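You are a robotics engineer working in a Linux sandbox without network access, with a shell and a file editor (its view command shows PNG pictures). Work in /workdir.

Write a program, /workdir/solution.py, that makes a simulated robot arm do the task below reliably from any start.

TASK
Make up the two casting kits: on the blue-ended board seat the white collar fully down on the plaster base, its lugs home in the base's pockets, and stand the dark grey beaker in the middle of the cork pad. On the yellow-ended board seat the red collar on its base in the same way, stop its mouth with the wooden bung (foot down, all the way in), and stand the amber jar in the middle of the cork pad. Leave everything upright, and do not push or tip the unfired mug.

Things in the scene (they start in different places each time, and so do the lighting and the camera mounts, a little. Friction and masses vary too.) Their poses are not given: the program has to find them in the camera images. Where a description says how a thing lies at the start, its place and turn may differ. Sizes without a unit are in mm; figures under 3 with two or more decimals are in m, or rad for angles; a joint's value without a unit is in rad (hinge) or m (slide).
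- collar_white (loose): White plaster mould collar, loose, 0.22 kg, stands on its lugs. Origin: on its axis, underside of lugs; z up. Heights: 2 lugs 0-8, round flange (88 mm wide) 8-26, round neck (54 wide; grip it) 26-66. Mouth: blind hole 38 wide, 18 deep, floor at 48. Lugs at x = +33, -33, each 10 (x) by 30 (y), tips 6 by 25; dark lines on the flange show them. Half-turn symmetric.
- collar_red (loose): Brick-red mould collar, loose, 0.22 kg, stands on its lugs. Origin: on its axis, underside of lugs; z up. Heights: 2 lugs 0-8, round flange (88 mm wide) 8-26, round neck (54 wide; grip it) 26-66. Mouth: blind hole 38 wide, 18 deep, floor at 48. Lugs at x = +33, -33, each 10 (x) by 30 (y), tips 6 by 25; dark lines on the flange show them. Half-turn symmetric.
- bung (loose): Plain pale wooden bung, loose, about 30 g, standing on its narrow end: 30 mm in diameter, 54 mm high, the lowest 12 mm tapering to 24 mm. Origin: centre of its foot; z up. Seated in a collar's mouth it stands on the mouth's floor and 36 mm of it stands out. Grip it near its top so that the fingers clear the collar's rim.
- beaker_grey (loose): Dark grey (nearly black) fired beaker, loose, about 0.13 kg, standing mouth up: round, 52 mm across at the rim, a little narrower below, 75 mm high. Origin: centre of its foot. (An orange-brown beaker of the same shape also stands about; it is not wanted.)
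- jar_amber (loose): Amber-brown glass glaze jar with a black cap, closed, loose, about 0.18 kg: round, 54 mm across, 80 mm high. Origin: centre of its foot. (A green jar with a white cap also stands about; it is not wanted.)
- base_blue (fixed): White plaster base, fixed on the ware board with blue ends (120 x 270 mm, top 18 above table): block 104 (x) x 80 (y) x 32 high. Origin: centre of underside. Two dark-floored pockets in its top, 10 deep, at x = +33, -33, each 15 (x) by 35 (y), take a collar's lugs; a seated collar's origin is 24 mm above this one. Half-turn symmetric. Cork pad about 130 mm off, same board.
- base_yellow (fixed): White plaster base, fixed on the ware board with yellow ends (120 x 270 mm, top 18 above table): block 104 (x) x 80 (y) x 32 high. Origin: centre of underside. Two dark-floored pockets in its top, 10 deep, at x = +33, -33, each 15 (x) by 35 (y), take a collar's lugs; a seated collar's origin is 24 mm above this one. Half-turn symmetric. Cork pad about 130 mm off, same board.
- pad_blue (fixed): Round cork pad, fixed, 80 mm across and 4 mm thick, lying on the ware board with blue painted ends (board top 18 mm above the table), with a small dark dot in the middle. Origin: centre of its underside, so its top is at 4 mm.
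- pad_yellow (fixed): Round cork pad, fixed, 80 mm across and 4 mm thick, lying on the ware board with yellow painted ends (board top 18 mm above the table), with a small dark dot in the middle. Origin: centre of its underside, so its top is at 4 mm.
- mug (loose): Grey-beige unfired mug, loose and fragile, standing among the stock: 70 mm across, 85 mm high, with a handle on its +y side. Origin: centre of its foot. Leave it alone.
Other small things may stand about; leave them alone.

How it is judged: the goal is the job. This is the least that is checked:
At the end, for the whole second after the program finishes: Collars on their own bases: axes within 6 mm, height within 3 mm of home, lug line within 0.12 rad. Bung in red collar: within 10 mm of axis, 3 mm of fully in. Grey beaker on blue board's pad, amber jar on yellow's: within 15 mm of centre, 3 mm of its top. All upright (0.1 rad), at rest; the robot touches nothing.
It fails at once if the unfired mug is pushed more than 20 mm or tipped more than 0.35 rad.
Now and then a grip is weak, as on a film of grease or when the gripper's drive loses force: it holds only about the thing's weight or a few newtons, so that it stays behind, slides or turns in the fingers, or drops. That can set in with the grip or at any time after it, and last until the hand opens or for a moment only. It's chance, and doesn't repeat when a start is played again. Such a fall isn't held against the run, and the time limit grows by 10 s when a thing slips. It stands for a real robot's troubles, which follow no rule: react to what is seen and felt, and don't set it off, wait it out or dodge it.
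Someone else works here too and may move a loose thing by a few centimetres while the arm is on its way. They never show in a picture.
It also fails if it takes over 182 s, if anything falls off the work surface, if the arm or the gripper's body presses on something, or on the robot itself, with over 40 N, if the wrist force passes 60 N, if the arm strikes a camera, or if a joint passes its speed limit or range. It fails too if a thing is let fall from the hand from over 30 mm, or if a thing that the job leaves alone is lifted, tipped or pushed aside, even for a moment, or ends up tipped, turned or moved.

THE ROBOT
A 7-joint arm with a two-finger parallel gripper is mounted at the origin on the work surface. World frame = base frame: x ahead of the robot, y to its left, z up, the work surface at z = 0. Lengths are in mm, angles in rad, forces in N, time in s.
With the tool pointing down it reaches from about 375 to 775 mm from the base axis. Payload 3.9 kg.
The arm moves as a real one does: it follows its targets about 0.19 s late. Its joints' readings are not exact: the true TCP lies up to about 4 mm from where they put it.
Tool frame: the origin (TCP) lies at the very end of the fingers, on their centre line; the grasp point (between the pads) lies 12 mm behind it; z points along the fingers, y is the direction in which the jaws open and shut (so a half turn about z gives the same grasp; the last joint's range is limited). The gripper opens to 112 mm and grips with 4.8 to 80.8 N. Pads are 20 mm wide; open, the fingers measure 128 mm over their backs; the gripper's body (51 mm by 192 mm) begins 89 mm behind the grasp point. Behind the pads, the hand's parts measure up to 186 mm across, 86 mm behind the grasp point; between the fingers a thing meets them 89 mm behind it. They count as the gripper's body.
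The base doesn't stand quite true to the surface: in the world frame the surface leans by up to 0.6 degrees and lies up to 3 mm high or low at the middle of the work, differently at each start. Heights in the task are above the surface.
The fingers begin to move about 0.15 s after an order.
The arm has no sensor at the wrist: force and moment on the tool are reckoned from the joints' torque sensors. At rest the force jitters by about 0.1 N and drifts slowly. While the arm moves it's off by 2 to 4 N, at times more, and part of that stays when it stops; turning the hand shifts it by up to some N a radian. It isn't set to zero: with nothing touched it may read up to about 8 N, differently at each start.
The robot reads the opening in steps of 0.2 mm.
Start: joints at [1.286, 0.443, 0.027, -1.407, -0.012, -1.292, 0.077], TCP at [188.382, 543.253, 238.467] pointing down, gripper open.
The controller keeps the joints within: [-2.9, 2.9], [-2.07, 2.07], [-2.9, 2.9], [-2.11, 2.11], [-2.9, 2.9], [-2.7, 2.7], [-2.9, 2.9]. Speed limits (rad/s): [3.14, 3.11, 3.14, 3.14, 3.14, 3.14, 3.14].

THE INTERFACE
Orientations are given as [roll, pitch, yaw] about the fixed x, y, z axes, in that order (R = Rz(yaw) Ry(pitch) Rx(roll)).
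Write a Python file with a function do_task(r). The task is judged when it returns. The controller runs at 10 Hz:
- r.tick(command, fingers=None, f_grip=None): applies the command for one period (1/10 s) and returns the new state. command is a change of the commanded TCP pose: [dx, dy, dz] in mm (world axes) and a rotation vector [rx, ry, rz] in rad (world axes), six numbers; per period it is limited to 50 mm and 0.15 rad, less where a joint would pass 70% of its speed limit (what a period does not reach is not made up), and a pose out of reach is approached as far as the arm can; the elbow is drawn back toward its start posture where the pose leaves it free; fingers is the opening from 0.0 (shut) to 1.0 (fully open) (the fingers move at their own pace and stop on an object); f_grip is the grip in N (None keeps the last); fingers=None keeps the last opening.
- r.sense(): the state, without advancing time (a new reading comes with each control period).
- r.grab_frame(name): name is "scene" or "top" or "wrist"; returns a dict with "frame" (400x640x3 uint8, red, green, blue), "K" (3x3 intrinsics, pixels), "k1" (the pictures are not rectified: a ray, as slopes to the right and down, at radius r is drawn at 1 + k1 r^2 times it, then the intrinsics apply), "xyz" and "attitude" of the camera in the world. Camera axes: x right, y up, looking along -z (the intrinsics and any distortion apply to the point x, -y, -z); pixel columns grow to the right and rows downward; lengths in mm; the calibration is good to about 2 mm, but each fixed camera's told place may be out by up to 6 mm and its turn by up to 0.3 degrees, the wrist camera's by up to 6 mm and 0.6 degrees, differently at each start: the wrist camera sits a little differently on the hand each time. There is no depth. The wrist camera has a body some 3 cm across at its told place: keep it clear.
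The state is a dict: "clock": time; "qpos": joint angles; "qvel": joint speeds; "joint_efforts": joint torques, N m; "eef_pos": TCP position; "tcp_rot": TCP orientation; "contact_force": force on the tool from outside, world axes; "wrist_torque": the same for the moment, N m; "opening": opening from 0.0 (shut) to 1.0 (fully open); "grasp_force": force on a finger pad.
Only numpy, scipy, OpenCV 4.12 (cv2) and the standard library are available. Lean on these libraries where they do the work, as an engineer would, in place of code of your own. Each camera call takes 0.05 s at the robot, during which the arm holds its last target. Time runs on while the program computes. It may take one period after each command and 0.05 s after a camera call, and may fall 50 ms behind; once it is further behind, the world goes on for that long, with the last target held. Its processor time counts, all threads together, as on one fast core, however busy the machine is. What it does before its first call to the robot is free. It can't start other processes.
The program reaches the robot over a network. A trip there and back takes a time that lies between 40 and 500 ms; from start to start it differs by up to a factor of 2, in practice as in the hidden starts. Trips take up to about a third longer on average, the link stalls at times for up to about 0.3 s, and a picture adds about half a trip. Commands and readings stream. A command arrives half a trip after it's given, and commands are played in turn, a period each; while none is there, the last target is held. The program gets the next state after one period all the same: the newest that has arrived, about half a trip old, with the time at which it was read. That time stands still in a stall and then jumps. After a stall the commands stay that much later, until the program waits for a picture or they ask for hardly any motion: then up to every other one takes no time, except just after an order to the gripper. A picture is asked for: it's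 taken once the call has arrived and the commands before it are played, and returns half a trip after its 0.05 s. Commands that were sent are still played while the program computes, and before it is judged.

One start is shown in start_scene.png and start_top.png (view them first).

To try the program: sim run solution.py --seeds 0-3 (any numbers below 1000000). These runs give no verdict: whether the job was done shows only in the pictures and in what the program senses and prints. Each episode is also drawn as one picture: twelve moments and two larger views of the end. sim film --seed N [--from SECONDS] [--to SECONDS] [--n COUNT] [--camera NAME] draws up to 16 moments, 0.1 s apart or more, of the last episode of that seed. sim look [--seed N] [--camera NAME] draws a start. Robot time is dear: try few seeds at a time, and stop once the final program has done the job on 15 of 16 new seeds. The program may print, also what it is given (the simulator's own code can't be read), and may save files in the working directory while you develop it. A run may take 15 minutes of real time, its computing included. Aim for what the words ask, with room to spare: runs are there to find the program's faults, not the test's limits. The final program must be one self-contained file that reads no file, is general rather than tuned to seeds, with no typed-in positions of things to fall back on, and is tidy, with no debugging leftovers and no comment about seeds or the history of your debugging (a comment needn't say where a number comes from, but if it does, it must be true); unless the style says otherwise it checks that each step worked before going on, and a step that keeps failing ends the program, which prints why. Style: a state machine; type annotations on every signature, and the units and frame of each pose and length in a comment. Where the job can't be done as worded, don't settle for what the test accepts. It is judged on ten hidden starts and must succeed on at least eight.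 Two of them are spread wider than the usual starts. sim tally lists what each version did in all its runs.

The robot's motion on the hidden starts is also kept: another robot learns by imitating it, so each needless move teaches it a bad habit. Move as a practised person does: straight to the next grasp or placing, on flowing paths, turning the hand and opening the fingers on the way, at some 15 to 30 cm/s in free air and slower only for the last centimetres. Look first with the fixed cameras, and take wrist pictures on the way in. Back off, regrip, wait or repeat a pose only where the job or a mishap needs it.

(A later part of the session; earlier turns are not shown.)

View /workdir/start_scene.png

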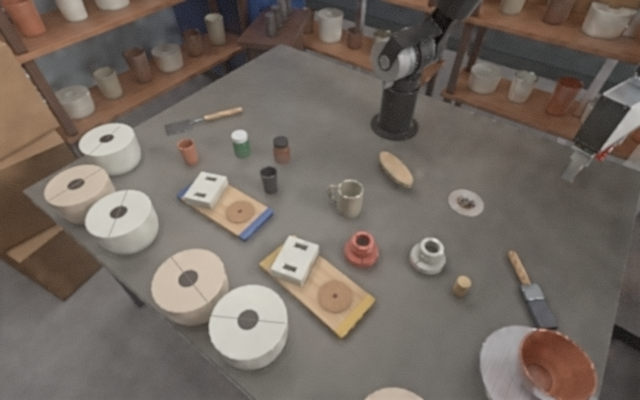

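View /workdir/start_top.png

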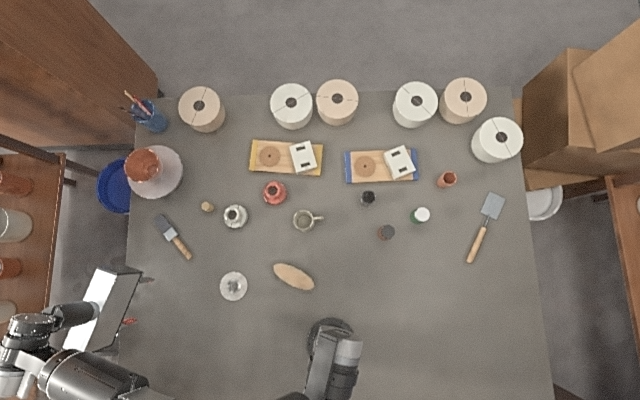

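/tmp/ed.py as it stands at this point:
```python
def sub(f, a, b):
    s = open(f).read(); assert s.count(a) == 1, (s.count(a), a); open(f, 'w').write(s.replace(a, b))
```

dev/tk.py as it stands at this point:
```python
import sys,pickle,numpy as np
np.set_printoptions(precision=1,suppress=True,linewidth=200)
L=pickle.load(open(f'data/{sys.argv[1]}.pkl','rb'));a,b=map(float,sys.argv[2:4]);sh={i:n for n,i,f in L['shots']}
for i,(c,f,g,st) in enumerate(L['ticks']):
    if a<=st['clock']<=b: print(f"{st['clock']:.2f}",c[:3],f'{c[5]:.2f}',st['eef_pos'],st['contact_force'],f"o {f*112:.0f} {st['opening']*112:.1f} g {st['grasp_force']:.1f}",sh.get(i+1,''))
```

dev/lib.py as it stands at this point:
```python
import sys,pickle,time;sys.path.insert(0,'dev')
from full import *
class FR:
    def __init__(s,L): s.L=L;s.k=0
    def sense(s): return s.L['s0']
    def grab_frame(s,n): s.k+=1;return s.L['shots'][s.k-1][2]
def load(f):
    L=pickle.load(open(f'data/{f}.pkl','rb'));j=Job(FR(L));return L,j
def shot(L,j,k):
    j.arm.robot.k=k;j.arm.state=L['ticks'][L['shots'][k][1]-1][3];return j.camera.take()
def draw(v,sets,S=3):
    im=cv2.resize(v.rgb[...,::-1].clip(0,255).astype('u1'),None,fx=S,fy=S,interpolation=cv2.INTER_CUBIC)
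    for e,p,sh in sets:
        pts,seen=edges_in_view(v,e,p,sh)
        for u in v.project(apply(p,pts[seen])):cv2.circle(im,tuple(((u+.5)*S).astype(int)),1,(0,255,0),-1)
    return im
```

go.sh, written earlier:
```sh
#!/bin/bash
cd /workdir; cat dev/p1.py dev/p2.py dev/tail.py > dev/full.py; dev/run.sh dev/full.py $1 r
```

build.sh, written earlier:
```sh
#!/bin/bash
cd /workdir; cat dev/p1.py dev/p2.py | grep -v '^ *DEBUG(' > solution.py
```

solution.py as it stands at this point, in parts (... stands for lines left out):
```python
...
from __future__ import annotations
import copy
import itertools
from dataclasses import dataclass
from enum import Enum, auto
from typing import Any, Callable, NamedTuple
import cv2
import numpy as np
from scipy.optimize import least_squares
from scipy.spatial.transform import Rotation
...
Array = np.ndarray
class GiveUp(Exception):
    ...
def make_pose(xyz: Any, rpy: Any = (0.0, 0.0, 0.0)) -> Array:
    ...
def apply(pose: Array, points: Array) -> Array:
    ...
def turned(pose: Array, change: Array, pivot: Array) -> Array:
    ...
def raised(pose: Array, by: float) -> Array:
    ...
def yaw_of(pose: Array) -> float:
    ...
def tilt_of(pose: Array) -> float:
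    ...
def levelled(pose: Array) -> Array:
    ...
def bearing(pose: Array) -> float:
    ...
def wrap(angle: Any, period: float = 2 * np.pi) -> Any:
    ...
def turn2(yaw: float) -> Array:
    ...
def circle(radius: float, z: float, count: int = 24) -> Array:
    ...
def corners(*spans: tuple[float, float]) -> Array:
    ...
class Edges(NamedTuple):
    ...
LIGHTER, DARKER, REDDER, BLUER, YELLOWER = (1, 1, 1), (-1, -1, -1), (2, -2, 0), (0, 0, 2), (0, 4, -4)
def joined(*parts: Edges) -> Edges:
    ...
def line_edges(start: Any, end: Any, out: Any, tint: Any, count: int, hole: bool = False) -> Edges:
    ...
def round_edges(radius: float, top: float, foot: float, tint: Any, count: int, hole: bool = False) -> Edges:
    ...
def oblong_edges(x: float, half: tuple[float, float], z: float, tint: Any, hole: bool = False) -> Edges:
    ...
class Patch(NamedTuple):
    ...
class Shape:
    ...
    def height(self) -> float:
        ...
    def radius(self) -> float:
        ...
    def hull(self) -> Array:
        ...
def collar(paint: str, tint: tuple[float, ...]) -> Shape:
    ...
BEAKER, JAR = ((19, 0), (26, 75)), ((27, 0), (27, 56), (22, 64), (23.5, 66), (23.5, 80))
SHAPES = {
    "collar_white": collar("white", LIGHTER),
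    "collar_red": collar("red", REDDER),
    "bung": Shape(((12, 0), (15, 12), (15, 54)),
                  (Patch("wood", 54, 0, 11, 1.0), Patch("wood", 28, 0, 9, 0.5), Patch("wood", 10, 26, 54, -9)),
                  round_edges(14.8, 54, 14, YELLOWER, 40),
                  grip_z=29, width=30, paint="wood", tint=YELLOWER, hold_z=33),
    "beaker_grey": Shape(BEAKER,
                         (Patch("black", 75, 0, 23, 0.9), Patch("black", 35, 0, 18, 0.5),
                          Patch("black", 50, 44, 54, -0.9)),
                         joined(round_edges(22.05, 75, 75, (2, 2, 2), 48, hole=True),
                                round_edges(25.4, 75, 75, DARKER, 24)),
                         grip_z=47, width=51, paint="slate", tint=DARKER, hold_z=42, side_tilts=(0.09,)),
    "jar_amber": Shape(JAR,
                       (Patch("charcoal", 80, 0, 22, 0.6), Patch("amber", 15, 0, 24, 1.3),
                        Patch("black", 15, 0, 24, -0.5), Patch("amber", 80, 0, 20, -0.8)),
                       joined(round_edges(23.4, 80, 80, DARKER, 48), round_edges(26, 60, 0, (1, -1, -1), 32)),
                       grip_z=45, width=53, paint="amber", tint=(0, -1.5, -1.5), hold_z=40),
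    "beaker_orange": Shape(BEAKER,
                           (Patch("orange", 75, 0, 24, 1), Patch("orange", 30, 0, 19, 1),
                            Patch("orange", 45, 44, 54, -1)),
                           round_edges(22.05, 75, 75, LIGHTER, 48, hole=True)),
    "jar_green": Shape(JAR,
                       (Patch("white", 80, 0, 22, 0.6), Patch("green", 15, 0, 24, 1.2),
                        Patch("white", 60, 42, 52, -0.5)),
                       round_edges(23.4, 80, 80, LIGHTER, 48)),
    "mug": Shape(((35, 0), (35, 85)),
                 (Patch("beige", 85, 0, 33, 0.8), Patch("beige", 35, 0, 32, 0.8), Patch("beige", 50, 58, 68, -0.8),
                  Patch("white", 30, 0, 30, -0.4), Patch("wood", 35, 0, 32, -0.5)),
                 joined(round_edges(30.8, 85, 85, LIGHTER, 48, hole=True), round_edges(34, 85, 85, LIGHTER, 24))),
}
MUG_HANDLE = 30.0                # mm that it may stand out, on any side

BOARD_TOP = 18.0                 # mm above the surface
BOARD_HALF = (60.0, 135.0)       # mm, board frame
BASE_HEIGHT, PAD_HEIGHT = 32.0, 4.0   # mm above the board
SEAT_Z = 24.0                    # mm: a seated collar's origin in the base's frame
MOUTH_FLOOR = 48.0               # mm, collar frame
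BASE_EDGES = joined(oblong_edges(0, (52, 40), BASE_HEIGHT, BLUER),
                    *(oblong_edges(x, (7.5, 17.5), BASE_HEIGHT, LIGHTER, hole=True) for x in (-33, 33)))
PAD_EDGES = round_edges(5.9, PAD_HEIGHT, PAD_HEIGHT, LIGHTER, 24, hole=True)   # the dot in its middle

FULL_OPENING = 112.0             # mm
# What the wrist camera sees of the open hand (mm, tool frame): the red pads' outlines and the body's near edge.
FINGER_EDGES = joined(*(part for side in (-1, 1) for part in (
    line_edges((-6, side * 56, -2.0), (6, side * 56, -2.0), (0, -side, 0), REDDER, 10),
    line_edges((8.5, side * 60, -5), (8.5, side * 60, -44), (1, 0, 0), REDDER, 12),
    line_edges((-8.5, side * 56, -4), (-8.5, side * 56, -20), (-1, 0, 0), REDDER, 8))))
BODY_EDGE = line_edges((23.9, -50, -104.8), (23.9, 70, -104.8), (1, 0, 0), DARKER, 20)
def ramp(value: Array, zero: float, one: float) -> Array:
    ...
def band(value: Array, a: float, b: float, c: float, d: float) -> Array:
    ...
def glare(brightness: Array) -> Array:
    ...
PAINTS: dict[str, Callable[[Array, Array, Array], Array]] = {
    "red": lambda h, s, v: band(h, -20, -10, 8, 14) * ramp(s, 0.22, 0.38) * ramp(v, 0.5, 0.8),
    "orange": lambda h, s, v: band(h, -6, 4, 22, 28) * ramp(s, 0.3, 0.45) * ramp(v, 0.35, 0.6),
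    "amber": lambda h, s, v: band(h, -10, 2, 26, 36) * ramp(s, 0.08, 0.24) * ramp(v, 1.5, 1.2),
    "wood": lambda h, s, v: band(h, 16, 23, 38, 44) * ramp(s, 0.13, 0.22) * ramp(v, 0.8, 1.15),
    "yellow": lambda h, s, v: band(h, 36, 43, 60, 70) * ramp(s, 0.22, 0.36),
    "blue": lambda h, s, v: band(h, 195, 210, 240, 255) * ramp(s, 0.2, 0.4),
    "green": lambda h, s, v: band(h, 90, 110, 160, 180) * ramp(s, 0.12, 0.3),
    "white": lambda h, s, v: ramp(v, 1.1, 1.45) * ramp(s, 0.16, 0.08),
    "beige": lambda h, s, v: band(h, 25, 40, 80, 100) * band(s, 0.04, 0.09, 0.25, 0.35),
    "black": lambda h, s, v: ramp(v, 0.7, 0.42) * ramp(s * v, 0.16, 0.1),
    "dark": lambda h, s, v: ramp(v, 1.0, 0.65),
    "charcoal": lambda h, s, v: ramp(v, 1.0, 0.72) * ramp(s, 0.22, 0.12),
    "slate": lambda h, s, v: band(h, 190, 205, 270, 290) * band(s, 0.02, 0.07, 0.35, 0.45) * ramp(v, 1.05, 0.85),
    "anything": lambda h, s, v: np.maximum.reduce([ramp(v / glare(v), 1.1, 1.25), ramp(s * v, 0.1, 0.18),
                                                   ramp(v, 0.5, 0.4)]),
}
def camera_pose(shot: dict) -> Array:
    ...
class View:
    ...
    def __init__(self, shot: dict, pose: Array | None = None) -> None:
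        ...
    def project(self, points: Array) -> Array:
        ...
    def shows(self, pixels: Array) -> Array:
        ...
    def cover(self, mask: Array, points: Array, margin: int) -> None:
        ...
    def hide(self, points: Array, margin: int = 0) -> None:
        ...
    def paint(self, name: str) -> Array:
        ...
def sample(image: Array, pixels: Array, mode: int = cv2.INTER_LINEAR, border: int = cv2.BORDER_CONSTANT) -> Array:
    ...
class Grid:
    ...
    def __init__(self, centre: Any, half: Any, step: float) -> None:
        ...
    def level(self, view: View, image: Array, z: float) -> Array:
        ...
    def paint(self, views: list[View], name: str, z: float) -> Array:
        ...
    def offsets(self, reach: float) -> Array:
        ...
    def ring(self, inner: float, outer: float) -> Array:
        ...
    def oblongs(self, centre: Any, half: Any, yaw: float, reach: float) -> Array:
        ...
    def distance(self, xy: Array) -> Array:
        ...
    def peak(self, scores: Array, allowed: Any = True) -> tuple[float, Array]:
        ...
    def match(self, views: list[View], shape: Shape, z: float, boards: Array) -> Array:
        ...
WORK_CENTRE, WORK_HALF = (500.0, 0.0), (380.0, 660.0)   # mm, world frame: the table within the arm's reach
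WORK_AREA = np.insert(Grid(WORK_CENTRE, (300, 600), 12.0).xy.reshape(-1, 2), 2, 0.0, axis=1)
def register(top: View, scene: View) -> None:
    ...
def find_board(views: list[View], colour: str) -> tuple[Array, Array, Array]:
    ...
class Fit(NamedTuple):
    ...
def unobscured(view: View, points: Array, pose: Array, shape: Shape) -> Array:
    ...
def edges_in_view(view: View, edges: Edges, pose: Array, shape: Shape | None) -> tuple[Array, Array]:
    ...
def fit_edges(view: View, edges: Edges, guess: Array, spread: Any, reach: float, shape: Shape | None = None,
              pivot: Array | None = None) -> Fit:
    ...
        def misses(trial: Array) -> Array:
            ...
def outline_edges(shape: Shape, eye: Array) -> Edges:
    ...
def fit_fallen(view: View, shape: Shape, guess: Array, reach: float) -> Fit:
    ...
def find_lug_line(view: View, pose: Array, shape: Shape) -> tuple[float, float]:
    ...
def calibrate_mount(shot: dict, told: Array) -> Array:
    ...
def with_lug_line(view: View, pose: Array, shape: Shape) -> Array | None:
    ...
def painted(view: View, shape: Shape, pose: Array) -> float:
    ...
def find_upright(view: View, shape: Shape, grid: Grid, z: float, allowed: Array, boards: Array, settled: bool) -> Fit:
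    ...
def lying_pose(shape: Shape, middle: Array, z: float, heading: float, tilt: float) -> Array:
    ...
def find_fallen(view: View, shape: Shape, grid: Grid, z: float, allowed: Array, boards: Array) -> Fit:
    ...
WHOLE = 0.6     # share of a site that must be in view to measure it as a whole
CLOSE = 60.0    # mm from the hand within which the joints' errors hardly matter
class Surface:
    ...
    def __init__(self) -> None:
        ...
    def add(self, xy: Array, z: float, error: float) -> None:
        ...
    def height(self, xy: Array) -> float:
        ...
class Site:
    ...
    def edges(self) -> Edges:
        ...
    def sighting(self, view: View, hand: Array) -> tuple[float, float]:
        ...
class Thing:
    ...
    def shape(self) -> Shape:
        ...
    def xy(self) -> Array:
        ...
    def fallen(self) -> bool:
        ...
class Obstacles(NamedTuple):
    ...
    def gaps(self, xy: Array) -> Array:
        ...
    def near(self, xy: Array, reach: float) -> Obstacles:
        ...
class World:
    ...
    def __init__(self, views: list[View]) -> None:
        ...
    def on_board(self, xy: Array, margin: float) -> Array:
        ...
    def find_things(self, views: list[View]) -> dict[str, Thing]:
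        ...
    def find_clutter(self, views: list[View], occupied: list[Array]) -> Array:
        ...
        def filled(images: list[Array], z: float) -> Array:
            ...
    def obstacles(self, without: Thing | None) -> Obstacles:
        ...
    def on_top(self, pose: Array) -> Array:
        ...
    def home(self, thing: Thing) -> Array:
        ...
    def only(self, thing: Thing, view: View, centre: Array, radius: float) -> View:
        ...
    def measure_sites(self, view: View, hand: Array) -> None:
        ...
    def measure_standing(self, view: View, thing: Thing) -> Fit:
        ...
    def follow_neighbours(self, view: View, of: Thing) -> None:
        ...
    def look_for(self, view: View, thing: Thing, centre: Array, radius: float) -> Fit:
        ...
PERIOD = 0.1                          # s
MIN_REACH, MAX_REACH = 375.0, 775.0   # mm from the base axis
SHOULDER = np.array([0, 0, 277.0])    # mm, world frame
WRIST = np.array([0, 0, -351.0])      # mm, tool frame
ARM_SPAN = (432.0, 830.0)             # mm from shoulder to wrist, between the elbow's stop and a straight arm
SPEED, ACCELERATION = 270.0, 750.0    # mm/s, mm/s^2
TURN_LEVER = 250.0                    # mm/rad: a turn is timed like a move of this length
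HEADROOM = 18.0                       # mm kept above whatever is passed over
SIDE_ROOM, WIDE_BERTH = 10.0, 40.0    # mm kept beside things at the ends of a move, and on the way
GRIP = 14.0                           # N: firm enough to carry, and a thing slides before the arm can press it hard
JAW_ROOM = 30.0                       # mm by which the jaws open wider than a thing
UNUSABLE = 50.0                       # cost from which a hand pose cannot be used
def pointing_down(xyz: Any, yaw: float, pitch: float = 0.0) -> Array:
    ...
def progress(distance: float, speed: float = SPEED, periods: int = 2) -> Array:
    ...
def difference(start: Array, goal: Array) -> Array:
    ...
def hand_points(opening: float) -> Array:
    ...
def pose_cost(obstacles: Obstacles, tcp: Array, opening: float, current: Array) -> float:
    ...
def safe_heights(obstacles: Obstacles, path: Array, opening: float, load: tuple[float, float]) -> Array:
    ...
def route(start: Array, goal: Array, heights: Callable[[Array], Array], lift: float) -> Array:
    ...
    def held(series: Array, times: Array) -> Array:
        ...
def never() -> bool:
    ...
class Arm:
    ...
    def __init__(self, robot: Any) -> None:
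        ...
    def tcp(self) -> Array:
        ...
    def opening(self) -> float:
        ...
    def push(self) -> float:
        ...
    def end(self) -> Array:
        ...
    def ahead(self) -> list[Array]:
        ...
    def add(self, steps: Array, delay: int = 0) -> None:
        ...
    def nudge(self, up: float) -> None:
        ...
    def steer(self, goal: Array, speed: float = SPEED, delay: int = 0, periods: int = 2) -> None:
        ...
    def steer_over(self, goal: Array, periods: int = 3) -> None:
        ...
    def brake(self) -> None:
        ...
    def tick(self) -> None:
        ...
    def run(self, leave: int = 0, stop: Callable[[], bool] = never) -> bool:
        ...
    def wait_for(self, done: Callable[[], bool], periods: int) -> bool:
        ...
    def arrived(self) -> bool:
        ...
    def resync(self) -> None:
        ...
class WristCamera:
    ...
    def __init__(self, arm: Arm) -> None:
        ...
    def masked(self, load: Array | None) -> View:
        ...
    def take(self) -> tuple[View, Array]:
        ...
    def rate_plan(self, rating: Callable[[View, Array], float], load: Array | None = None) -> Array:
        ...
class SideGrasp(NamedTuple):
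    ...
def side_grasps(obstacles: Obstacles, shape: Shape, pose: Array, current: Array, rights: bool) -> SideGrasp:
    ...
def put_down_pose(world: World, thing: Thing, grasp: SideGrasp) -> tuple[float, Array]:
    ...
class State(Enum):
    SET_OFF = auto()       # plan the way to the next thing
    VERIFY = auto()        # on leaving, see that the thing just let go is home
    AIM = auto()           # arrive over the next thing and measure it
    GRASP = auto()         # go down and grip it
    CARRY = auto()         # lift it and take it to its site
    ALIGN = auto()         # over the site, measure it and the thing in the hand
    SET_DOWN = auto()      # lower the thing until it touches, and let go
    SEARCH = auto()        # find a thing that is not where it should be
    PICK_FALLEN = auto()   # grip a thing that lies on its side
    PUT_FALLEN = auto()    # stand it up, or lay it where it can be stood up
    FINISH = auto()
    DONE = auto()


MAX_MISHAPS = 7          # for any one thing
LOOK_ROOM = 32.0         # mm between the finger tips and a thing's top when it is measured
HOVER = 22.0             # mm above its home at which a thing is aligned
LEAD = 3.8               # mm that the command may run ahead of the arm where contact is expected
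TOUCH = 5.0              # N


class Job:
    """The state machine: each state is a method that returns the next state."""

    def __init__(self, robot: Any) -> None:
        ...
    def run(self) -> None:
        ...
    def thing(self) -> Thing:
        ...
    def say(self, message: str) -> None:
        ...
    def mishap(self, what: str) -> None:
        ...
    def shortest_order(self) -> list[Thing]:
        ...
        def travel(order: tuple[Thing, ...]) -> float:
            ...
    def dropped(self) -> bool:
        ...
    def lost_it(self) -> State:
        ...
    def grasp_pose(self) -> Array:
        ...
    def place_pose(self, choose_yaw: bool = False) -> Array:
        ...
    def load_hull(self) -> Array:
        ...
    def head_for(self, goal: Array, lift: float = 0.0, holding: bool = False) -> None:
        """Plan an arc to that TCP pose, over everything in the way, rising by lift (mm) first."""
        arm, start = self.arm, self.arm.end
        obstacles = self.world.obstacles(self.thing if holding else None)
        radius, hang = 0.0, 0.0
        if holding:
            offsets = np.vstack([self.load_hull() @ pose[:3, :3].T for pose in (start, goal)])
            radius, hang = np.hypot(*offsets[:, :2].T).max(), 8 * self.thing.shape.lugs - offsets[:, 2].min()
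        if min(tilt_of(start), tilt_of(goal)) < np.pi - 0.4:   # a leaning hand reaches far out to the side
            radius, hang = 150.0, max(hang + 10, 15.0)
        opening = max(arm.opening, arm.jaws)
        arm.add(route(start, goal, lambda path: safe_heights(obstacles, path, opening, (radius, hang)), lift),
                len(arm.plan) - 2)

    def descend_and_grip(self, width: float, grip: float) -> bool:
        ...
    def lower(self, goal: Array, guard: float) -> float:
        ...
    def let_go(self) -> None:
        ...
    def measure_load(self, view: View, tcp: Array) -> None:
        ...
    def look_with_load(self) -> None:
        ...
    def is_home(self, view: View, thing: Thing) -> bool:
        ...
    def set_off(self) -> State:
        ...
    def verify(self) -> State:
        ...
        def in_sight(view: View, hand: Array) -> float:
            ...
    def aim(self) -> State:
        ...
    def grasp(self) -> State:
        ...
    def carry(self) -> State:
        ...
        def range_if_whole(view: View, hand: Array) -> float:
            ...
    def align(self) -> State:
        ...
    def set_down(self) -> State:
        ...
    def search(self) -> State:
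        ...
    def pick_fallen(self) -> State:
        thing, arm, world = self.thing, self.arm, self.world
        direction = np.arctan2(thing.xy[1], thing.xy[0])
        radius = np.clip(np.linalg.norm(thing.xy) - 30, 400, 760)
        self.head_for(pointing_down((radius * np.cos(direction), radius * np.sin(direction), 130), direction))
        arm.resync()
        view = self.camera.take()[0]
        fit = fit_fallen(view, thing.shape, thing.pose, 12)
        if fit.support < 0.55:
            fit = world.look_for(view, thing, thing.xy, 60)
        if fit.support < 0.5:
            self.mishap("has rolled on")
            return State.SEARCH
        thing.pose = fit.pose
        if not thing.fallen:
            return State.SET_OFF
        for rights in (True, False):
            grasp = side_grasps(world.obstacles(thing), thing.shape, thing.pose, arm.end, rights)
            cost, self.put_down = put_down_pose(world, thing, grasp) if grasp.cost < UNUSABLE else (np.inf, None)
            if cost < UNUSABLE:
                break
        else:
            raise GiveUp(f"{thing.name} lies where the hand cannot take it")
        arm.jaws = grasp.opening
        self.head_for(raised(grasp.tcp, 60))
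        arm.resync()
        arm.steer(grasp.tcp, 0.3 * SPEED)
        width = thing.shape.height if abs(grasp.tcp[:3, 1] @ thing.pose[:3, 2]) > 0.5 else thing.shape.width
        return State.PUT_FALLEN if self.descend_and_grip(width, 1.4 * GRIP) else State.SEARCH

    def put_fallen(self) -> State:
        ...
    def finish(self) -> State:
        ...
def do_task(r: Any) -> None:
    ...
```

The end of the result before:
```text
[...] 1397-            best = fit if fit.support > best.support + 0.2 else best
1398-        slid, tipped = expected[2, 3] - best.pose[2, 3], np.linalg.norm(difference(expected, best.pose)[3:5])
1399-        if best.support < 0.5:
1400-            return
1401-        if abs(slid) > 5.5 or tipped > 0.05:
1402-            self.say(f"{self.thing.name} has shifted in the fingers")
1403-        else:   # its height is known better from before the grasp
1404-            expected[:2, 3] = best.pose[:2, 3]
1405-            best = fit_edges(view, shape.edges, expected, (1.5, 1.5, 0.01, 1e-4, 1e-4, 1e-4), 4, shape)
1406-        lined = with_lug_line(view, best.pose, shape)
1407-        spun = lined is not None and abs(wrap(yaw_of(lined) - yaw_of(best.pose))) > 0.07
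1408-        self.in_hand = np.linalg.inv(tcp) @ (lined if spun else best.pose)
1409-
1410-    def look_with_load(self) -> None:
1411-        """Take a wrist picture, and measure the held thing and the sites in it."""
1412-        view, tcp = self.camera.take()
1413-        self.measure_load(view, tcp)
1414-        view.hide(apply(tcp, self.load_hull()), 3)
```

```bash
cd /workdir && sed -n 1522,1545p solution.py
```

```text
                    return self.lost_it()
                self.look_with_load()
                arm.steer_over(self.place_pose(), max(len(arm.plan), 2))
        return State.ALIGN

    def align(self) -> State:
        thing, arm, site = self.thing, self.arm, self.thing.site
        if not arm.run(0, self.dropped):
            return self.lost_it()
        self.look_with_load()
        if self.dropped():
            return self.lost_it()
        if site.pinned_from == np.inf:   # the thing has hidden it all the way: look from farther back
            self.mishap("hides its place")
            hover = raised(self.place_pose(), HOVER)
            self.head_for(hover @ make_pose((-100, 0, -30)), holding=True)
            if not arm.run(0, self.dropped):
                return self.lost_it()
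            self.look_with_load()
            self.head_for(raised(self.place_pose(), HOVER), holding=True)
            return State.ALIGN
        return State.SET_DOWN

    def set_down(self) -> State:
```

```bash
cd /workdir && cat > /tmp/e8.py <<'EOF'
import sys,re; sys.path.insert(0,'/tmp')
from ed import sub
p1,p2='dev/p1.py','dev/p2.py'
sub(p2,"    def align(self) -> State:\n        thing, arm, site = self.thing, self.arm, self.thing.site","    def align(self) -> State:\n        arm, site = self.arm, self.thing.site")
sub(p2,"radius, hang = np.hypot(*offsets[:, :2].T).max(), 8 * self.thing.shape.lugs - offsets[:, 2].min()","radius = np.hypot(*offsets[:, :2].T).max()\n            hang = SAG + LUG_HEIGHT * self.thing.shape.lugs - offsets[:, 2].min()")
sub(p2,"LEAD = 3.8 ","SAG = 10.0               # mm more headroom under a held thing, which may have slid down in the fingers\nLEAD = 3.8 ")
sub(p1,"MOUTH_FLOOR = 48.0               # mm, collar frame","LUG_HEIGHT, MOUTH_FLOOR = 8.0, 48.0   # mm, collar frame")
sub(p2,'''            cost, self.put_down = put_down_pose(world, thing, grasp) if grasp.cost < UNUSABLE else (np.inf, None)
            DEBUG("side", rights, grasp.cost, cost, grasp.tcp[:3, 3], grasp.opening, thing.pose[:3, 2])
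            if cost < UNUSABLE:
                break
''','''            if grasp.cost < UNUSABLE:
                cost, self.put_down = put_down_pose(world, thing, grasp)
                DEBUG("side", rights, grasp.cost, cost, grasp.tcp[:3, 3], grasp.opening, thing.pose[:3, 2])
                if cost < UNUSABLE:
                    break
''')
EOF
python3 /tmp/e8.py; dev/build.sh; python3 -m pyflakes solution.py; sim run solution.py --seeds 100-103
```

```text
seed 100: ran (42.28 s, 0.56 s of it while the program computed)
  peaks (forces smoothed over 0.04 s; joint_speed as a share of its limit): {'wrist_N': 20.99, 'joint_speed': 0.32}
  printed:
      9.2 s  collar_white is home
     15.4 s  beaker_grey is home
     22.7 s  collar_red is home
     31.0 s  jar_amber is home
     40.5 s  bung is home
     40.9 s  both kits are made up
seed 101: ran (40.14 s, 0.55 s of it while the program computed)
  peaks (forces smoothed over 0.04 s; joint_speed as a share of its limit): {'wrist_N': 38.41, 'joint_speed': 0.36}
  printed:
      8.2 s  jar_amber is home
     14.2 s  beaker_grey is home
     21.9 s  collar_red is home
     30.4 s  collar_white is home
     38.4 s  bung is home
     38.8 s  both kits are made up
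seed 102: ran (42.06 s, 0.51 s of it while the program computed)
  peaks (forces smoothed over 0.04 s; joint_speed as a share of its limit): {'wrist_N': 21.91, 'joint_speed': 0.28}; upsets: ['collar_white was moved 26 mm at 2.2 s']
  printed:
      9.6 s  collar_white is home
     16.5 s  beaker_grey is home
     24.3 s  jar_amber is home
     33.1 s  collar_red is home
     40.2 s  bung is home
     40.7 s  both kits are made up
seed 103: ran (42.43 s, 0.57 s of it while the program computed)
  peaks (forces smoothed over 0.04 s; joint_speed as a share of its limit): {'wrist_N': 21.64, 'joint_speed': 0.28}; upsets: ['collar_white was moved 18 mm at 26.1 s']
  printed:
      4.4 s  collar_red slipped out of the fingers
     12.0 s  collar_red is home
     18.1 s  bung is home
     25.5 s  beaker_grey is home
     33.9 s  collar_white is home
     40.7 s  jar_amber is home
     41.1 s  both kits are made up
seed 100 drawn, picture: /workdir/pics/film_77_100.png
seed 101 drawn, picture: /workdir/pics/film_77_101.png
seed 102 drawn, picture: /workdir/pics/film_77_102.png
seed 103 drawn, picture: /workdir/pics/film_77_103.png
4 run
```

View /workdir/pics/film_77_101.png

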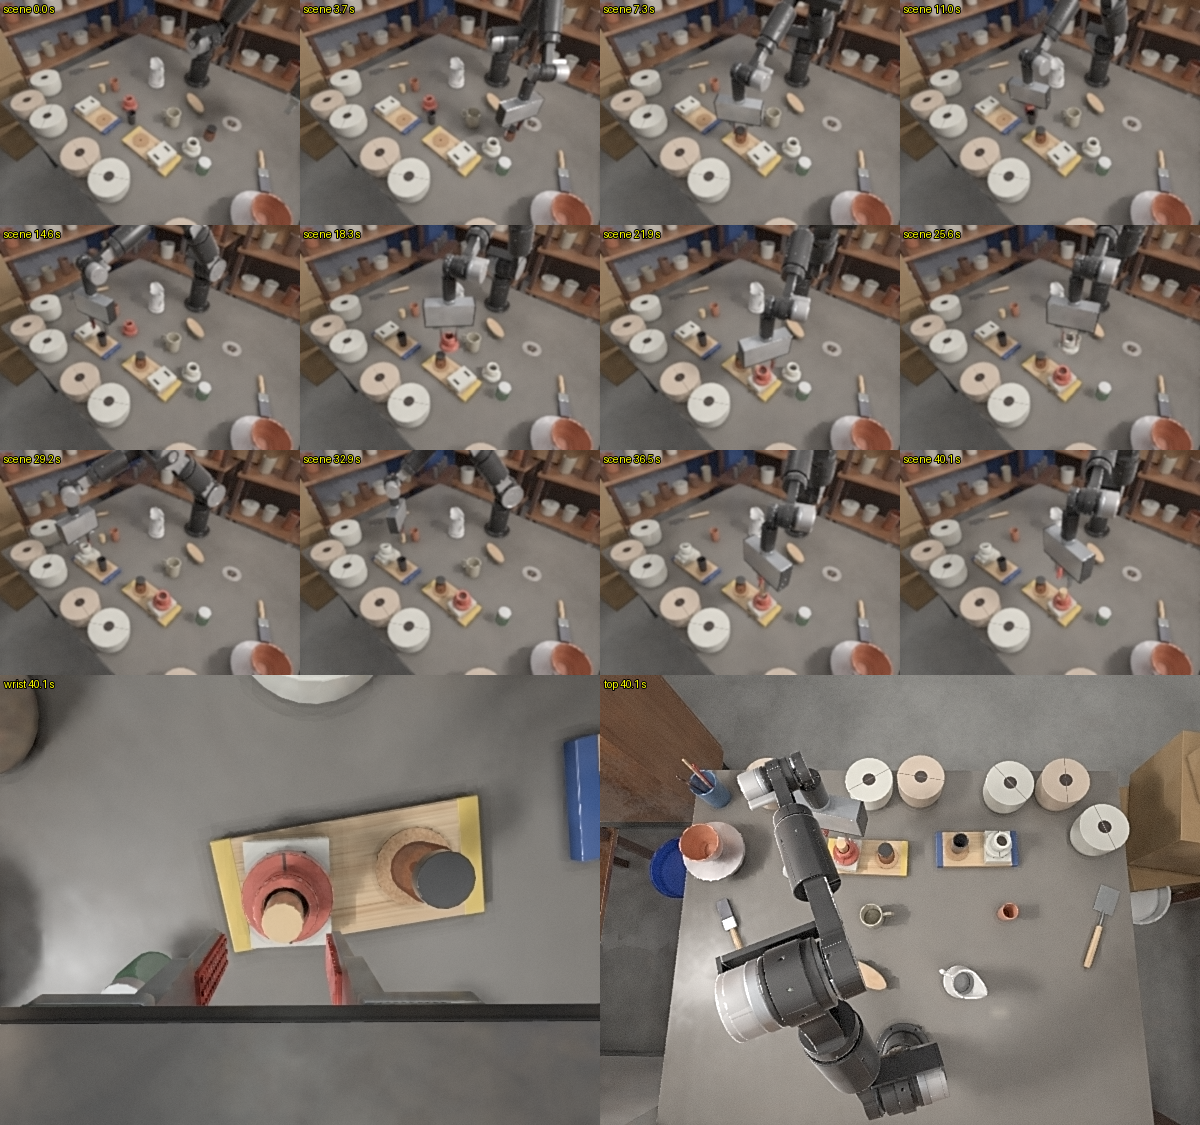

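```bash
cd /workdir && dev/go.sh 101 | grep -e peaks -e touch -e grasp; python3 - <<'EOF'
import pickle
L=pickle.load(open('data/r101.pkl','rb'))
print([(round(t[3]['clock'],1),t[3]['contact_force'].round().tolist()) for t in L['ticks'] if (t[3]['contact_force']**2).sum()>20**2])
EOF
```

```text
  peaks (forces smoothed over 0.04 s; joint_speed as a share of its limit): {'wrist_N': 38.36, 'joint_speed': 0.36}
             grasp 50.91 13.186 [0.16 0.49 0.86]
             touch 2.591 [619.8   64.63  70.42] [ 0.79 -1.93 10.8 ] -2.059 14
             grasp 50.91 13.811 [0.26 0.73 0.5 ]
             touch 0.305 [ 652.3  -172.41   71.92] [ 4.35 -1.23  6.  ] -0.581 17
             grasp 54.225 13.995 [0.58 0.67 1.38]
             touch 0.827 [621.88 196.9   80.46] [-0.98 -2.81  8.67] -1.714 23
             grasp 53.514 14.0 [0.32 0.47 1.16]
             touch 3.46 [ 652.29 -302.89   85.56] [  1.22 -11.48   5.9 ] -4.791 21
             grasp 29.599 13.99 [-1.2  -2.04  1.27]
             touch 0.717 [622.22 196.23 121.23] [ 6.88 -2.53  8.15] -0.715 18
[(7.4, [-4.0, -1.0, 25.0]), (7.5, [-7.0, -0.0, 36.0]), (13.5, [2.0, 0.0, 20.0])]
```

```bash
cd /workdir && python3 dev/tk.py r101 5.8 7.9; python3 dev/tk.py r101 27.3 30.0
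```

```text
5.94 [  7.7  -5.8 -11.5] -0.02 [601.4  75.8 120.8] [ 3.8 -4.2 -2.3] o 0 50.9 g 13.0 
6.04 [ 2.6 -0.9 -3.8] -0.01 [606.4  72.4 115. ] [ 2.3 -2.7 -2.1] o 0 50.9 g 13.0 wrist
6.33 [ 0. -0. -5.] 0.00 [617.7  66.6  98.2] [ 4.6 -4.4 -4. ] o 0 50.9 g 13.0 
6.42 [ 0.  -0.  -7.6] 0.00 [618.8  66.2  96.7] [ 5.1 -4.1 -2.5] o 0 50.9 g 13.0 
6.53 [ 0.  -0.  -4.9] 0.00 [620.8  66.1  95.1] [ 4.5 -4.4 -1.7] o 0 50.9 g 13.0 
6.62 [ 0.   0.  -3.2] 0.00 [623.   66.2  91.1] [ 6.  -3.5 -1.3] o 0 50.9 g 13.0 
6.73 [ 0.   0.  -2.1] 0.00 [621.4  65.7  83.9] [ 4.5 -3.5 -1.2] o 0 50.9 g 13.0 
6.82 [ 0.   0.  -1.4] 0.00 [620.6  65.3  79.6] [ 5.2 -2.3 -2.4] o 0 50.9 g 13.0 
6.92 [ 0.  0. -1.] 0.00 [620.2  65.   75.9] [ 5.1 -4.  -2.1] o 0 50.9 g 13.0 
7.03 [ 0.  0. -1.] 0.00 [620.   64.8  73.8] [ 4.2 -2.9 -2.2] o 0 50.9 g 13.0 
7.12 [ 0.  0. -1.] 0.00 [619.9  64.8  72.3] [ 4.4 -2.7 -2. ] o 0 50.9 g 13.0 
7.22 [ 0.   0.  -0.5] 0.00 [619.9  64.7  71.1] [ 3.8 -2.9 -2. ] o 0 50.9 g 13.0 
7.33 [ 0.   0.  -0.7] 0.00 [619.8  64.6  70.4] [ 0.8 -1.9 10.8] o 0 50.9 g 15.0 
7.42 [0.  0.  3.1] 0.00 [620.   64.6  70.2] [-4.1 -1.3 25.2] o 75 50.9 g 16.1 
7.53 [0. 0. 0.] 0.00 [620.1  64.7  69.9] [-6.6 -0.2 35.7] o 75 51.1 g 16.9 
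7.62 [0. 0. 0.] 0.00 [620.   64.8  68.7] [ 2.4 -3.6 -0.5] o 75 54.7 g 0.0 
7.72 [0.  0.  3.7] 0.00 [619.1  64.6  67.5] [ 3.6 -3.1 -1.3] o 75 65.8 g 0.0 
7.83 [ 0.   0.  11.2] 0.00 [619.   64.4  67. ] [ 3.8 -2.8 -1.2] o 75 73.6 g 0.0 
27.35 [  0.9  -3.4 -14.4] -0.01 [ 646.4 -271.4  170.5] [  7.3 -10.6  -1.8] o 0 53.5 g 14.0 
27.45 [  0.   0. -10.] 0.00 [ 649.7 -285.6  159.6] [ 5.7 -9.  -3.6] o 0 53.5 g 14.0 
27.55 [ 0.   0.  -3.3] 0.00 [ 651.2 -293.1  146. ] [ 4.8 -9.  -4.8] o 0 53.5 g 14.0 wrist
27.83 [-0.4  0.2 -5. ] 0.00 [ 655.1 -300.7  122.8] [ 7.  -9.3 -2.9] o 0 53.5 g 14.0 
27.93 [-0.9  0.4 -8.3] 0.00 [ 654.8 -301.8  120.6] [ 6.7 -8.9 -3.2] o 0 53.5 g 14.0 
28.03 [-0.4  0.2 -5.4] 0.00 [ 654.3 -302.4  117.2] [ 6.2 -9.6 -1.9] o 0 53.5 g 14.0 
28.13 [ 0.   0.  -3.5] 0.00 [ 653.6 -302.1  111.3] [  5.7 -10.7  -1.9] o 0 53.5 g 14.0 
28.23 [ 0.   0.  -2.3] 0.00 [ 652.7 -301.8  104.8] [ 6.1 -9.6 -2.6] o 0 53.5 g 14.0 
28.33 [ 0.   0.  -1.5] 0.00 [ 652.3 -301.7   99.8] [ 6.8 -8.8 -3. ] o 0 53.5 g 14.0 
28.43 [ 0.  0. -1.] 0.00 [ 652.2 -301.7   96.3] [ 5.6 -8.9 -1.4] o 0 53.5 g 14.0 
28.53 [ 0.  0. -1.] 0.00 [ 652.  -301.7   93.4] [ 6.4 -8.3 -3.3] o 0 53.5 g 14.0 
28.63 [ 0.  0. -1.] 0.00 [ 651.7 -301.6   90.9] [ 6.6 -9.1 -3.8] o 0 53.5 g 14.0 
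28.73 [ 0.  0. -1.] 0.00 [ 651.5 -301.6   88.7] [ 6.6 -9.5 -3.8] o 0 53.5 g 14.0 
28.83 [ 0.  0. -1.] 0.00 [ 651.3 -301.7   86.7] [  5.4 -10.    1.3] o 0 53.5 g 14.0 
28.90 [ 0.  0. -1.] 0.00 [ 651.4 -302.2   86.5] [ 4.9 -9.9  1.2] o 0 53.5 g 14.0 
28.90 [ 0.  0. -1.] 0.00 [ 651.4 -302.2   86.5] [ 4.9 -9.9  1.2] o 0 53.5 g 14.0 
29.13 [ 0.  0. -1.] 0.00 [ 651.9 -301.8   86.6] [  3.6 -10.1   1. ] o 0 53.5 g 14.0 
29.23 [ 0.  0. -1.] 0.00 [ 652.  -301.8   86.6] [  3.5 -10.6   1.3] o 0 53.5 g 14.0 
29.33 [ 0.   0.  -0.2] 0.00 [ 652.1 -302.1   86.3] [  2.7 -10.5   3.1] o 0 53.5 g 14.0 
29.43 [ 0.   0.  -0.2] 0.00 [ 652.1 -302.4   86. ] [  1.5 -10.7   4.7] o 0 53.5 g 14.0 
29.53 [ 0.   0.  -0.3] 0.00 [ 652.3 -302.9   85.6] [  1.2 -11.5   5.9] o 0 53.5 g 14.0 
29.63 [0.  0.  3.4] 0.00 [ 652.4 -303.3   85.2] [  1.  -10.2   7.5] o 78 53.5 g 14.0 
29.73 [0. 0. 0.] 0.00 [ 652.4 -303.2   85.2] [  0.9 -10.2   8.6] o 78 53.5 g 14.0 
29.83 [0. 0. 0.] 0.00 [ 652.4 -303.2   85.2] [  1.  -10.3   7.7] o 78 53.5 g 14.0 
29.93 [0. 0. 0.] 0.00 [ 652.6 -302.3   85. ] [ 4.6 -8.9 -1.5] o 78 56.1 g 0.1
```

```bash
cd /workdir && python3 - <<'EOF'
import pickle,numpy as np
np.set_printoptions(precision=2,suppress=True)
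L=pickle.load(open('data/r101.pkl','rb'))
for i,a in L['notes']:
    if 200<i<300:print(i,*[np.round(x,3) if isinstance(x,(float,tuple)) else x for x in a])
print([(k,s[1]) for k,s in enumerate(L['shots'])])
EOF
cat > dev/t24.py <<'EOF'
from lib import *
L,j=load('r101');ims=[]
N=L['notes'];i=[i for i,a in N if a[0]=='aim' and a[1]=='collar_white'][0];k=max(k for k,s in enumerate(L['shots']) if s[1]<=i)
for kk in (k,k+1,k+2):
    ims.append(cv2.resize(L['shots'][kk][2]['frame'][80:290,210:420,::-1],None,fx=3,fy=3,interpolation=cv2.INTER_CUBIC))
L2=pickle.load(open('data/d12.pkl','rb'));im=L2['shots'][18][2]['frame'][...,::-1]
L,j=load('d12');v,_=shot(L,j,18);c=v.project(np.array([392,208,47.]));ims.append(cv2.resize(cv2.getRectSubPix(np.ascontiguousarray(im),(126,126),tuple(c.tolist())),None,fx=5,fy=5,interpolation=cv2.INTER_CUBIC))
cv2.imwrite('pics/a.png',np.vstack([np.hstack(ims[:2]),np.hstack(ims[2:])]))
EOF
python3 dev/t24.py
```

View /workdir/pics/a.png

```text
210 grasp 53.514 14.0 [0.32 0.47 1.16]
244 load 3.616 0.018 [0.71 0.73]
244 in_hand [-0.52  0.46 37.96] False [0.72 0.61]
244 site True False 4.342 [ 651.57 -301.55   19.85] 0.014 [0.33 1.  ]
262 touch 3.46 [ 652.29 -302.89   85.56] [  1.22 -11.48   5.9 ] -4.791 21
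271 verify [0.84 1.13 0.59] 0.039 [0.84 0.77]
279 aim bung [ 496. -364.    0.] [ 497.35 -367.6     1.02] [0.82 0.97] 0.0
291 grasp 29.599 13.99 [-1.2  -2.04  1.27]
[(0, 0), (1, 0), (2, 0), (3, 14), (4, 45), (5, 47), (6, 66), (7, 73), (8, 97), (9, 119), (10, 127), (11, 163), (12, 191), (13, 198), (14, 244), (15, 271), (16, 279), (17, 321), (18, 344)]
```

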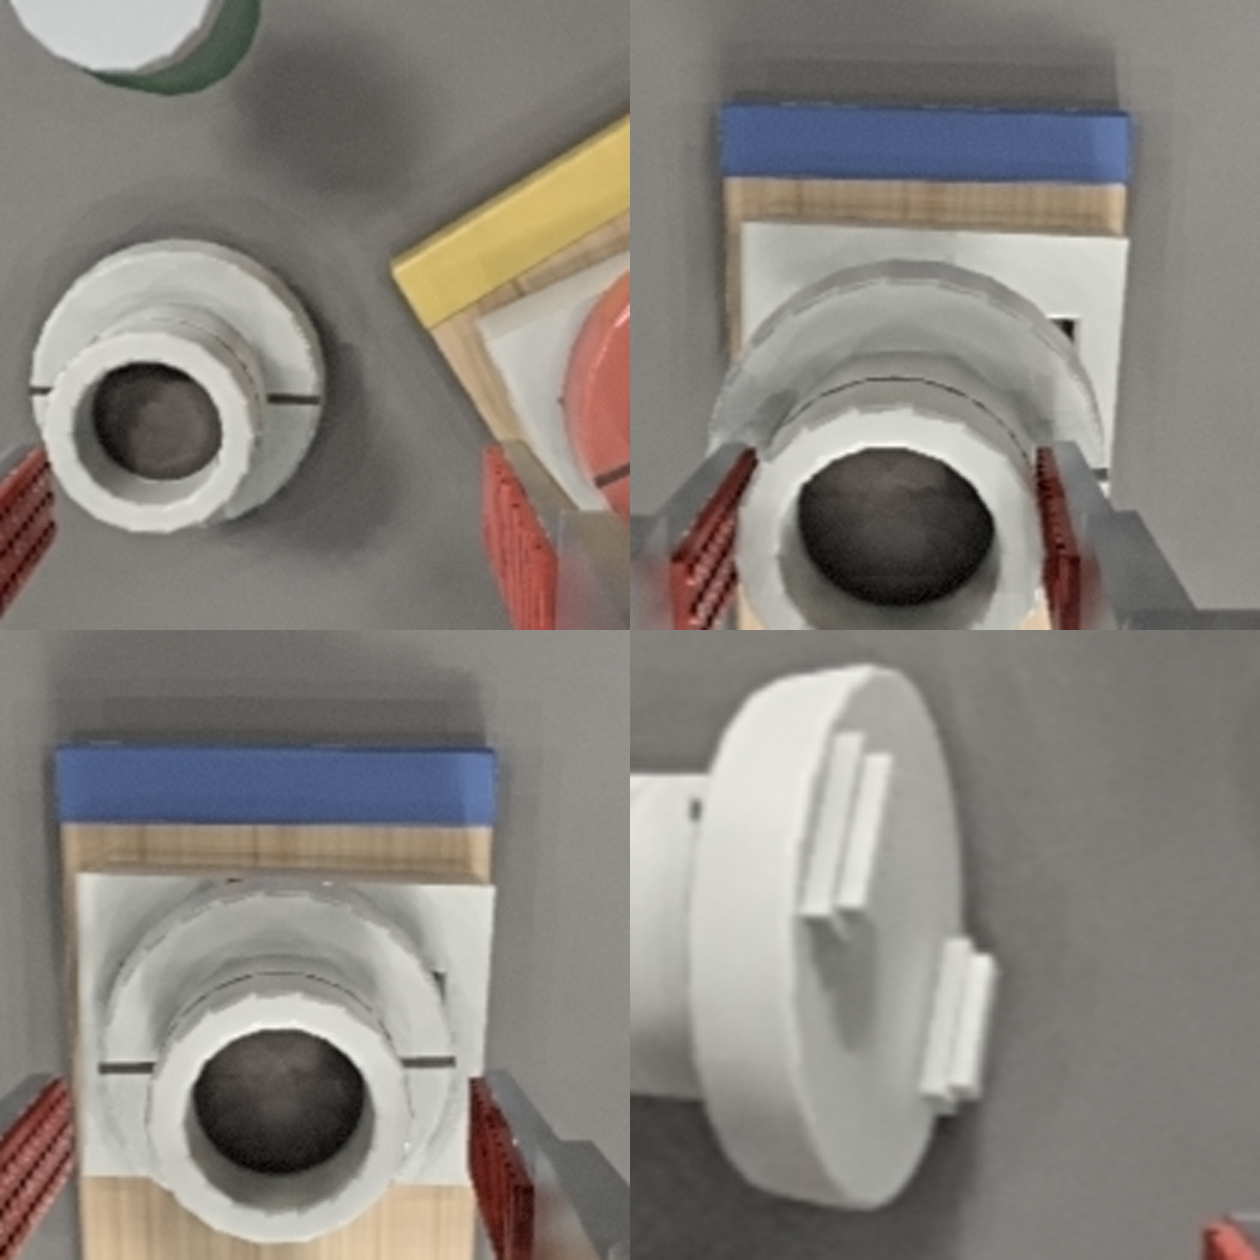

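```bash
cd /workdir && cat > dev/t25.py <<'EOF'
from lib import *
import full,glob
full.DEBUG=lambda *a:None
R=[]
for f in('r3','r4','r5','r6','r16','r17','r18','r19','r22','r31','r33','r101','d20','d21'):
    L,j=load(f);N=L['notes'];name=None
    def pic(i):
        k=max(k for k,s in enumerate(L['shots']) if s[1]<=i and s[0]=='wrist');return shot(L,j,k)
    t=None
    for n,(i,a) in enumerate(N):
        if a[0]=='aim':name=a[1];am=(i,a)
        if not name or not name.startswith('collar'):continue
        sh=SHAPES[name]
        if a[0]=='grasp':gi=i
        if a[0]=='in_hand':ih=a[1];ii=i
        if a[0]=='touch':t=a
        if a[0]=='verify' and t and abs(t[1])<6:
            v,tcp=pic(am[0]);p0=make_pose(am[1][3]);p0=with_lug_line(v,p0,sh)
            st=L['ticks'][gi-1][3];g=make_pose(st['eef_pos'],st['tcp_rot']);H=np.linalg.inv(g)@p0;off=H[:2,3].copy();turn=wrap(yaw_of(g)-yaw_of(tcp));H[:3,3]=ih
            v,tcp=pic(ii);e=tcp@H;ang,pl=find_lug_line(v,e,sh)
            ft=fit_edges(v,sh.edges,e,(1.5,1.5,3,.1,.1,1e-4),4,sh,pivot=tcp[:3,3]);d=np.linalg.inv(tcp)[:3,:3]@difference(e,ft.pose)[3:]
            v,tcp=pic(i);c=fit_edges(v,sh.edges,make_pose(t[2]-[0,0,ih[2]]),(3,3,3,.003,.003,1e-4),7,sh);ct=fit_edges(v,sh.edges,c.pose,(3,3,3,.1,.1,1e-4),2,sh);cp=with_lug_line(v,c.pose,sh)
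            b=min(j.world.bases.values(),key=lambda b:np.linalg.norm(b.pose[:2,3]-t[2][:2])).pose.copy();b[:3,3]=cp[:3,3]-[0,0,24]
            v.hide(apply(cp,sh.hull),2);bf=fit_edges(v,BASE_EDGES,b,(6,6,4,.002,.002,.08),8)
            rel=np.linalg.inv(bf.pose)@cp
            print(f.ljust(4),name[7:10],'off',off.round(1),'turn %.2f lug %.2f'%(turn,wrap(yaw_of(H),np.pi)),'| hand spin %.3f (%.2f) tilt'%(wrap(ang,np.pi),pl),d[:2].round(3).tolist(),'%.2f | proud %.1f'%(ft.support,t[1]),'rel',(rel[:3,3]-[0,0,24]).round(1),'%.3f'%wrap(yaw_of(rel),np.pi),'log %.3f'%a[2],'tilt %.3f'%tilt_of(ct.pose),np.round(bf[1:],2));t=None
EOF
python3 dev/t25.py
```

```text
r3   whi off [-0.4  0. ] turn -0.11 lug -0.04 | hand spin -0.014 (0.39) tilt [-0.012, 0.015] 0.81 | proud 0.3 rel [ 0.5  0.4 -1.4] -0.009 log -0.012 tilt 0.022 [0.41 1.  ]
r3   red off [-0.5  0.6] turn -0.00 lug 0.31 | hand spin 0.005 (0.31) tilt [-0.001, 0.005] 0.99 | proud -1.0 rel [-1.4  0.1 -2.9] 0.009 log 0.003 tilt 0.005 [0.41 1.  ]
r4   red off [-0.6 -0.2] turn -0.01 lug -0.66 | hand spin 0.022 (0.28) tilt [-0.002, 0.003] 0.99 | proud -0.2 rel [ 0.2  1.5 -2. ] 0.009 log 0.011 tilt 0.006 [0.35 0.98]
r4   whi off [-0.4 -0. ] turn -0.01 lug 0.06 | hand spin 0.012 (0.34) tilt [-0.001, 0.015] 0.84 | proud -2.0 rel [-0.   0.8 -2.1] 0.005 log 0.003 tilt 0.012 [0.41 1.  ]
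r5   red off [-0.5  0.3] turn -0.03 lug 0.96 | hand spin -0.003 (0.30) tilt [0.005, 0.005] 0.97 | proud 1.1 rel [-0.7  0.   0.1] 0.004 log 0.003 tilt 0.009 [0.4 1. ]
r5   whi off [-0.9  0.2] turn -0.01 lug -1.08 | hand spin -0.018 (0.39) tilt [0.008, 0.029] 0.78 | proud -1.1 rel [-0.   1.1 -2.9] -0.023 log -0.023 tilt 0.007 [0.34 0.92]
r6   red off [-0.5 -0.2] turn -0.00 lug -0.85 | hand spin 0.024 (0.32) tilt [0.012, 0.004] 0.96 | proud 0.3 rel [0.3 0.8 0.1] -0.002 log -0.004 tilt 0.005 [0.46 0.97]
r6   whi off [-0.3  0.3] turn -0.00 lug 1.17 | hand spin -0.008 (0.39) tilt [0.0, 0.006] 0.79 | proud 0.7 rel [-1.1 -1.4  0.3] -0.002 log -0.004 tilt 0.007 [0.4  0.86]
r16  red off [-0.6 -0.2] turn -0.00 lug 1.31 | hand spin 0.011 (0.19) tilt [-0.007, -0.005] 1.00 | proud 0.4 rel [ 0.2 -1.6  0.2] 0.006 log 0.007 tilt 0.009 [0.4 0.9]
r16  whi off [-0.7 -0.3] turn -0.00 lug -0.71 | hand spin 0.014 (0.31) tilt [-0.013, 0.01] 0.82 | proud 0.5 rel [-0.4  0.8 -0.7] 0.017 log 0.015 tilt 0.010 [0.39 0.91]
r17  red off [-0.6  0.3] turn -0.00 lug -0.07 | hand spin 0.012 (0.29) tilt [0.003, 0.006] 0.94 | proud -0.2 rel [-0.7  1.1 -2.7] 0.003 log 0.005 tilt 0.009 [0.41 1.  ]
r17  whi off [-0.6 -0.2] turn -0.00 lug -1.47 | hand spin 0.872 (0.01) tilt [0.024, -0.034] 0.95 | proud 3.8 rel [ 0.5 -1.  -0.7] -0.013 log -0.011 tilt 0.012 [0.39 0.95]
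r18  whi off [-0.4  0.6] turn -0.01 lug -1.55 | hand spin 0.025 (0.05) tilt [0.004, 0.013] 0.77 | proud 0.1 rel [ 0.7 -0.   0.2] 0.006 log 0.016 tilt 0.011 [0.4  0.97]
r18  red off [-0.3  0.3] turn 0.03 lug 1.49 | hand spin -0.028 (0.09) tilt [0.008, -0.008] 0.92 | proud -0.2 rel [ 0.1 -0.1 -1.1] -0.017 log -0.015 tilt 0.008 [0.43 0.9 ]
r19  whi off [ 0.5 -0.2] turn -0.31 lug -1.03 | hand spin 0.029 (0.25) tilt [0.003, 0.009] 0.80 | proud 2.5 rel [ 0.5  2.4 -0.5] -0.003 log 0.002 tilt 0.041 [0.42 0.87]
r19  red off [-0.7 -0.9] turn 0.01 lug -1.23 | hand spin 0.003 (0.20) tilt [0.007, 0.001] 0.94 | proud 2.5 rel [ 1.2 -2.4 -0.6] -0.026 log -0.012 tilt 0.054 [0.43 0.89]
r22  whi off [-0.7  1.1] turn -0.06 lug -1.45 | hand spin 0.772 (0.01) tilt [0.0, 0.004] 0.82 | proud 0.6 rel [ 1.1  0.9 -2.4] -0.037 log -0.037 tilt 0.020 [0.43 0.92]
r22  red off [-0.   0.1] turn 0.14 lug -0.59 | hand spin 0.007 (0.29) tilt [-0.013, 0.009] 0.95 | proud -1.7 rel [ 0.2 -0.9 -1.3] 0.010 log -0.001 tilt 0.003 [0.43 1.  ]
r31  whi off [-0.9  0.1] turn -0.02 lug 0.23 | hand spin 0.008 (0.39) tilt [-0.011, 0.021] 0.87 | proud 1.3 rel [0.1 0.7 0.1] 0.007 log 0.010 tilt 0.023 [0.43 1.  ]
r31  red off [0.4 0.3] turn 0.11 lug 1.17 | hand spin -0.002 (0.32) tilt [-0.005, 0.012] 0.96 | proud 1.0 rel [-0.4 -1.1 -0.6] 0.009 log 0.007 tilt 0.013 [0.45 0.99]
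r33  red off [-0.7 -0.4] turn -0.17 lug -0.15 | hand spin -0.009 (0.23) tilt [0.003, 0.004] 0.97 | proud -1.8 rel [ 0.   1.1 -1.6] -0.016 log -0.015 tilt 0.011 [0.28 0.98]
r33  whi off [-0.6  0.5] turn -0.00 lug -0.16 | hand spin 0.021 (0.40) tilt [-0.01, 0.006] 0.79 | proud -4.6 rel [ 0.8  0.9 -3.4] 0.015 log 0.012 tilt 0.004 [0.45 1.  ]
r101 red off [-0.8  0.6] turn -0.01 lug 1.26 | hand spin 0.005 (0.25) tilt [-0.003, 0.008] 0.97 | proud 0.8 rel [-0.7 -0.9 -0.2] -0.003 log -0.000 tilt 0.010 [0.38 0.91]
r101 whi off [-0.6 -0. ] turn -0.04 lug -1.53 | hand spin 0.055 (0.09) tilt [-0.019, -0.01] 0.65 | proud 3.5 rel [1.1 1.1 1.5] 0.037 log 0.039 tilt 0.065 [0.41 0.97]
d20  whi off [-0.7  0.5] turn -0.01 lug -1.22 | hand spin 0.015 (0.33) tilt [-0.005, 0.008] 0.77 | proud 1.4 rel [ 0.3  1.5 -1.2] 0.007 log 0.007 tilt 0.009 [0.39 0.95]
d20  red off [0.2 0.2] turn -0.14 lug -0.48 | hand spin 0.015 (0.23) tilt [0.024, 0.056] 0.95 | proud -4.9 rel [-0.5 -0.3 -2.6] 0.001 log 0.001 tilt 0.000 [0.4 1. ]
d21  whi off [-0.5 -0.2] turn -0.01 lug 0.13 | hand spin 0.022 (0.36) tilt [-0.009, 0.003] 0.81 | proud -0.3 rel [ 0.3 -0.1 -1.6] 0.011 log 0.011 tilt 0.009 [0.45 0.99]
d21  red off [-0.6  0.8] turn 0.00 lug 0.48 | hand spin 0.002 (0.25) tilt [-0.012, -0.007] 0.94 | proud -0.2 rel [ 0.3  0.1 -1. ] -0.003 log -0.005 tilt 0.014 [0.45 1.  ]
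```

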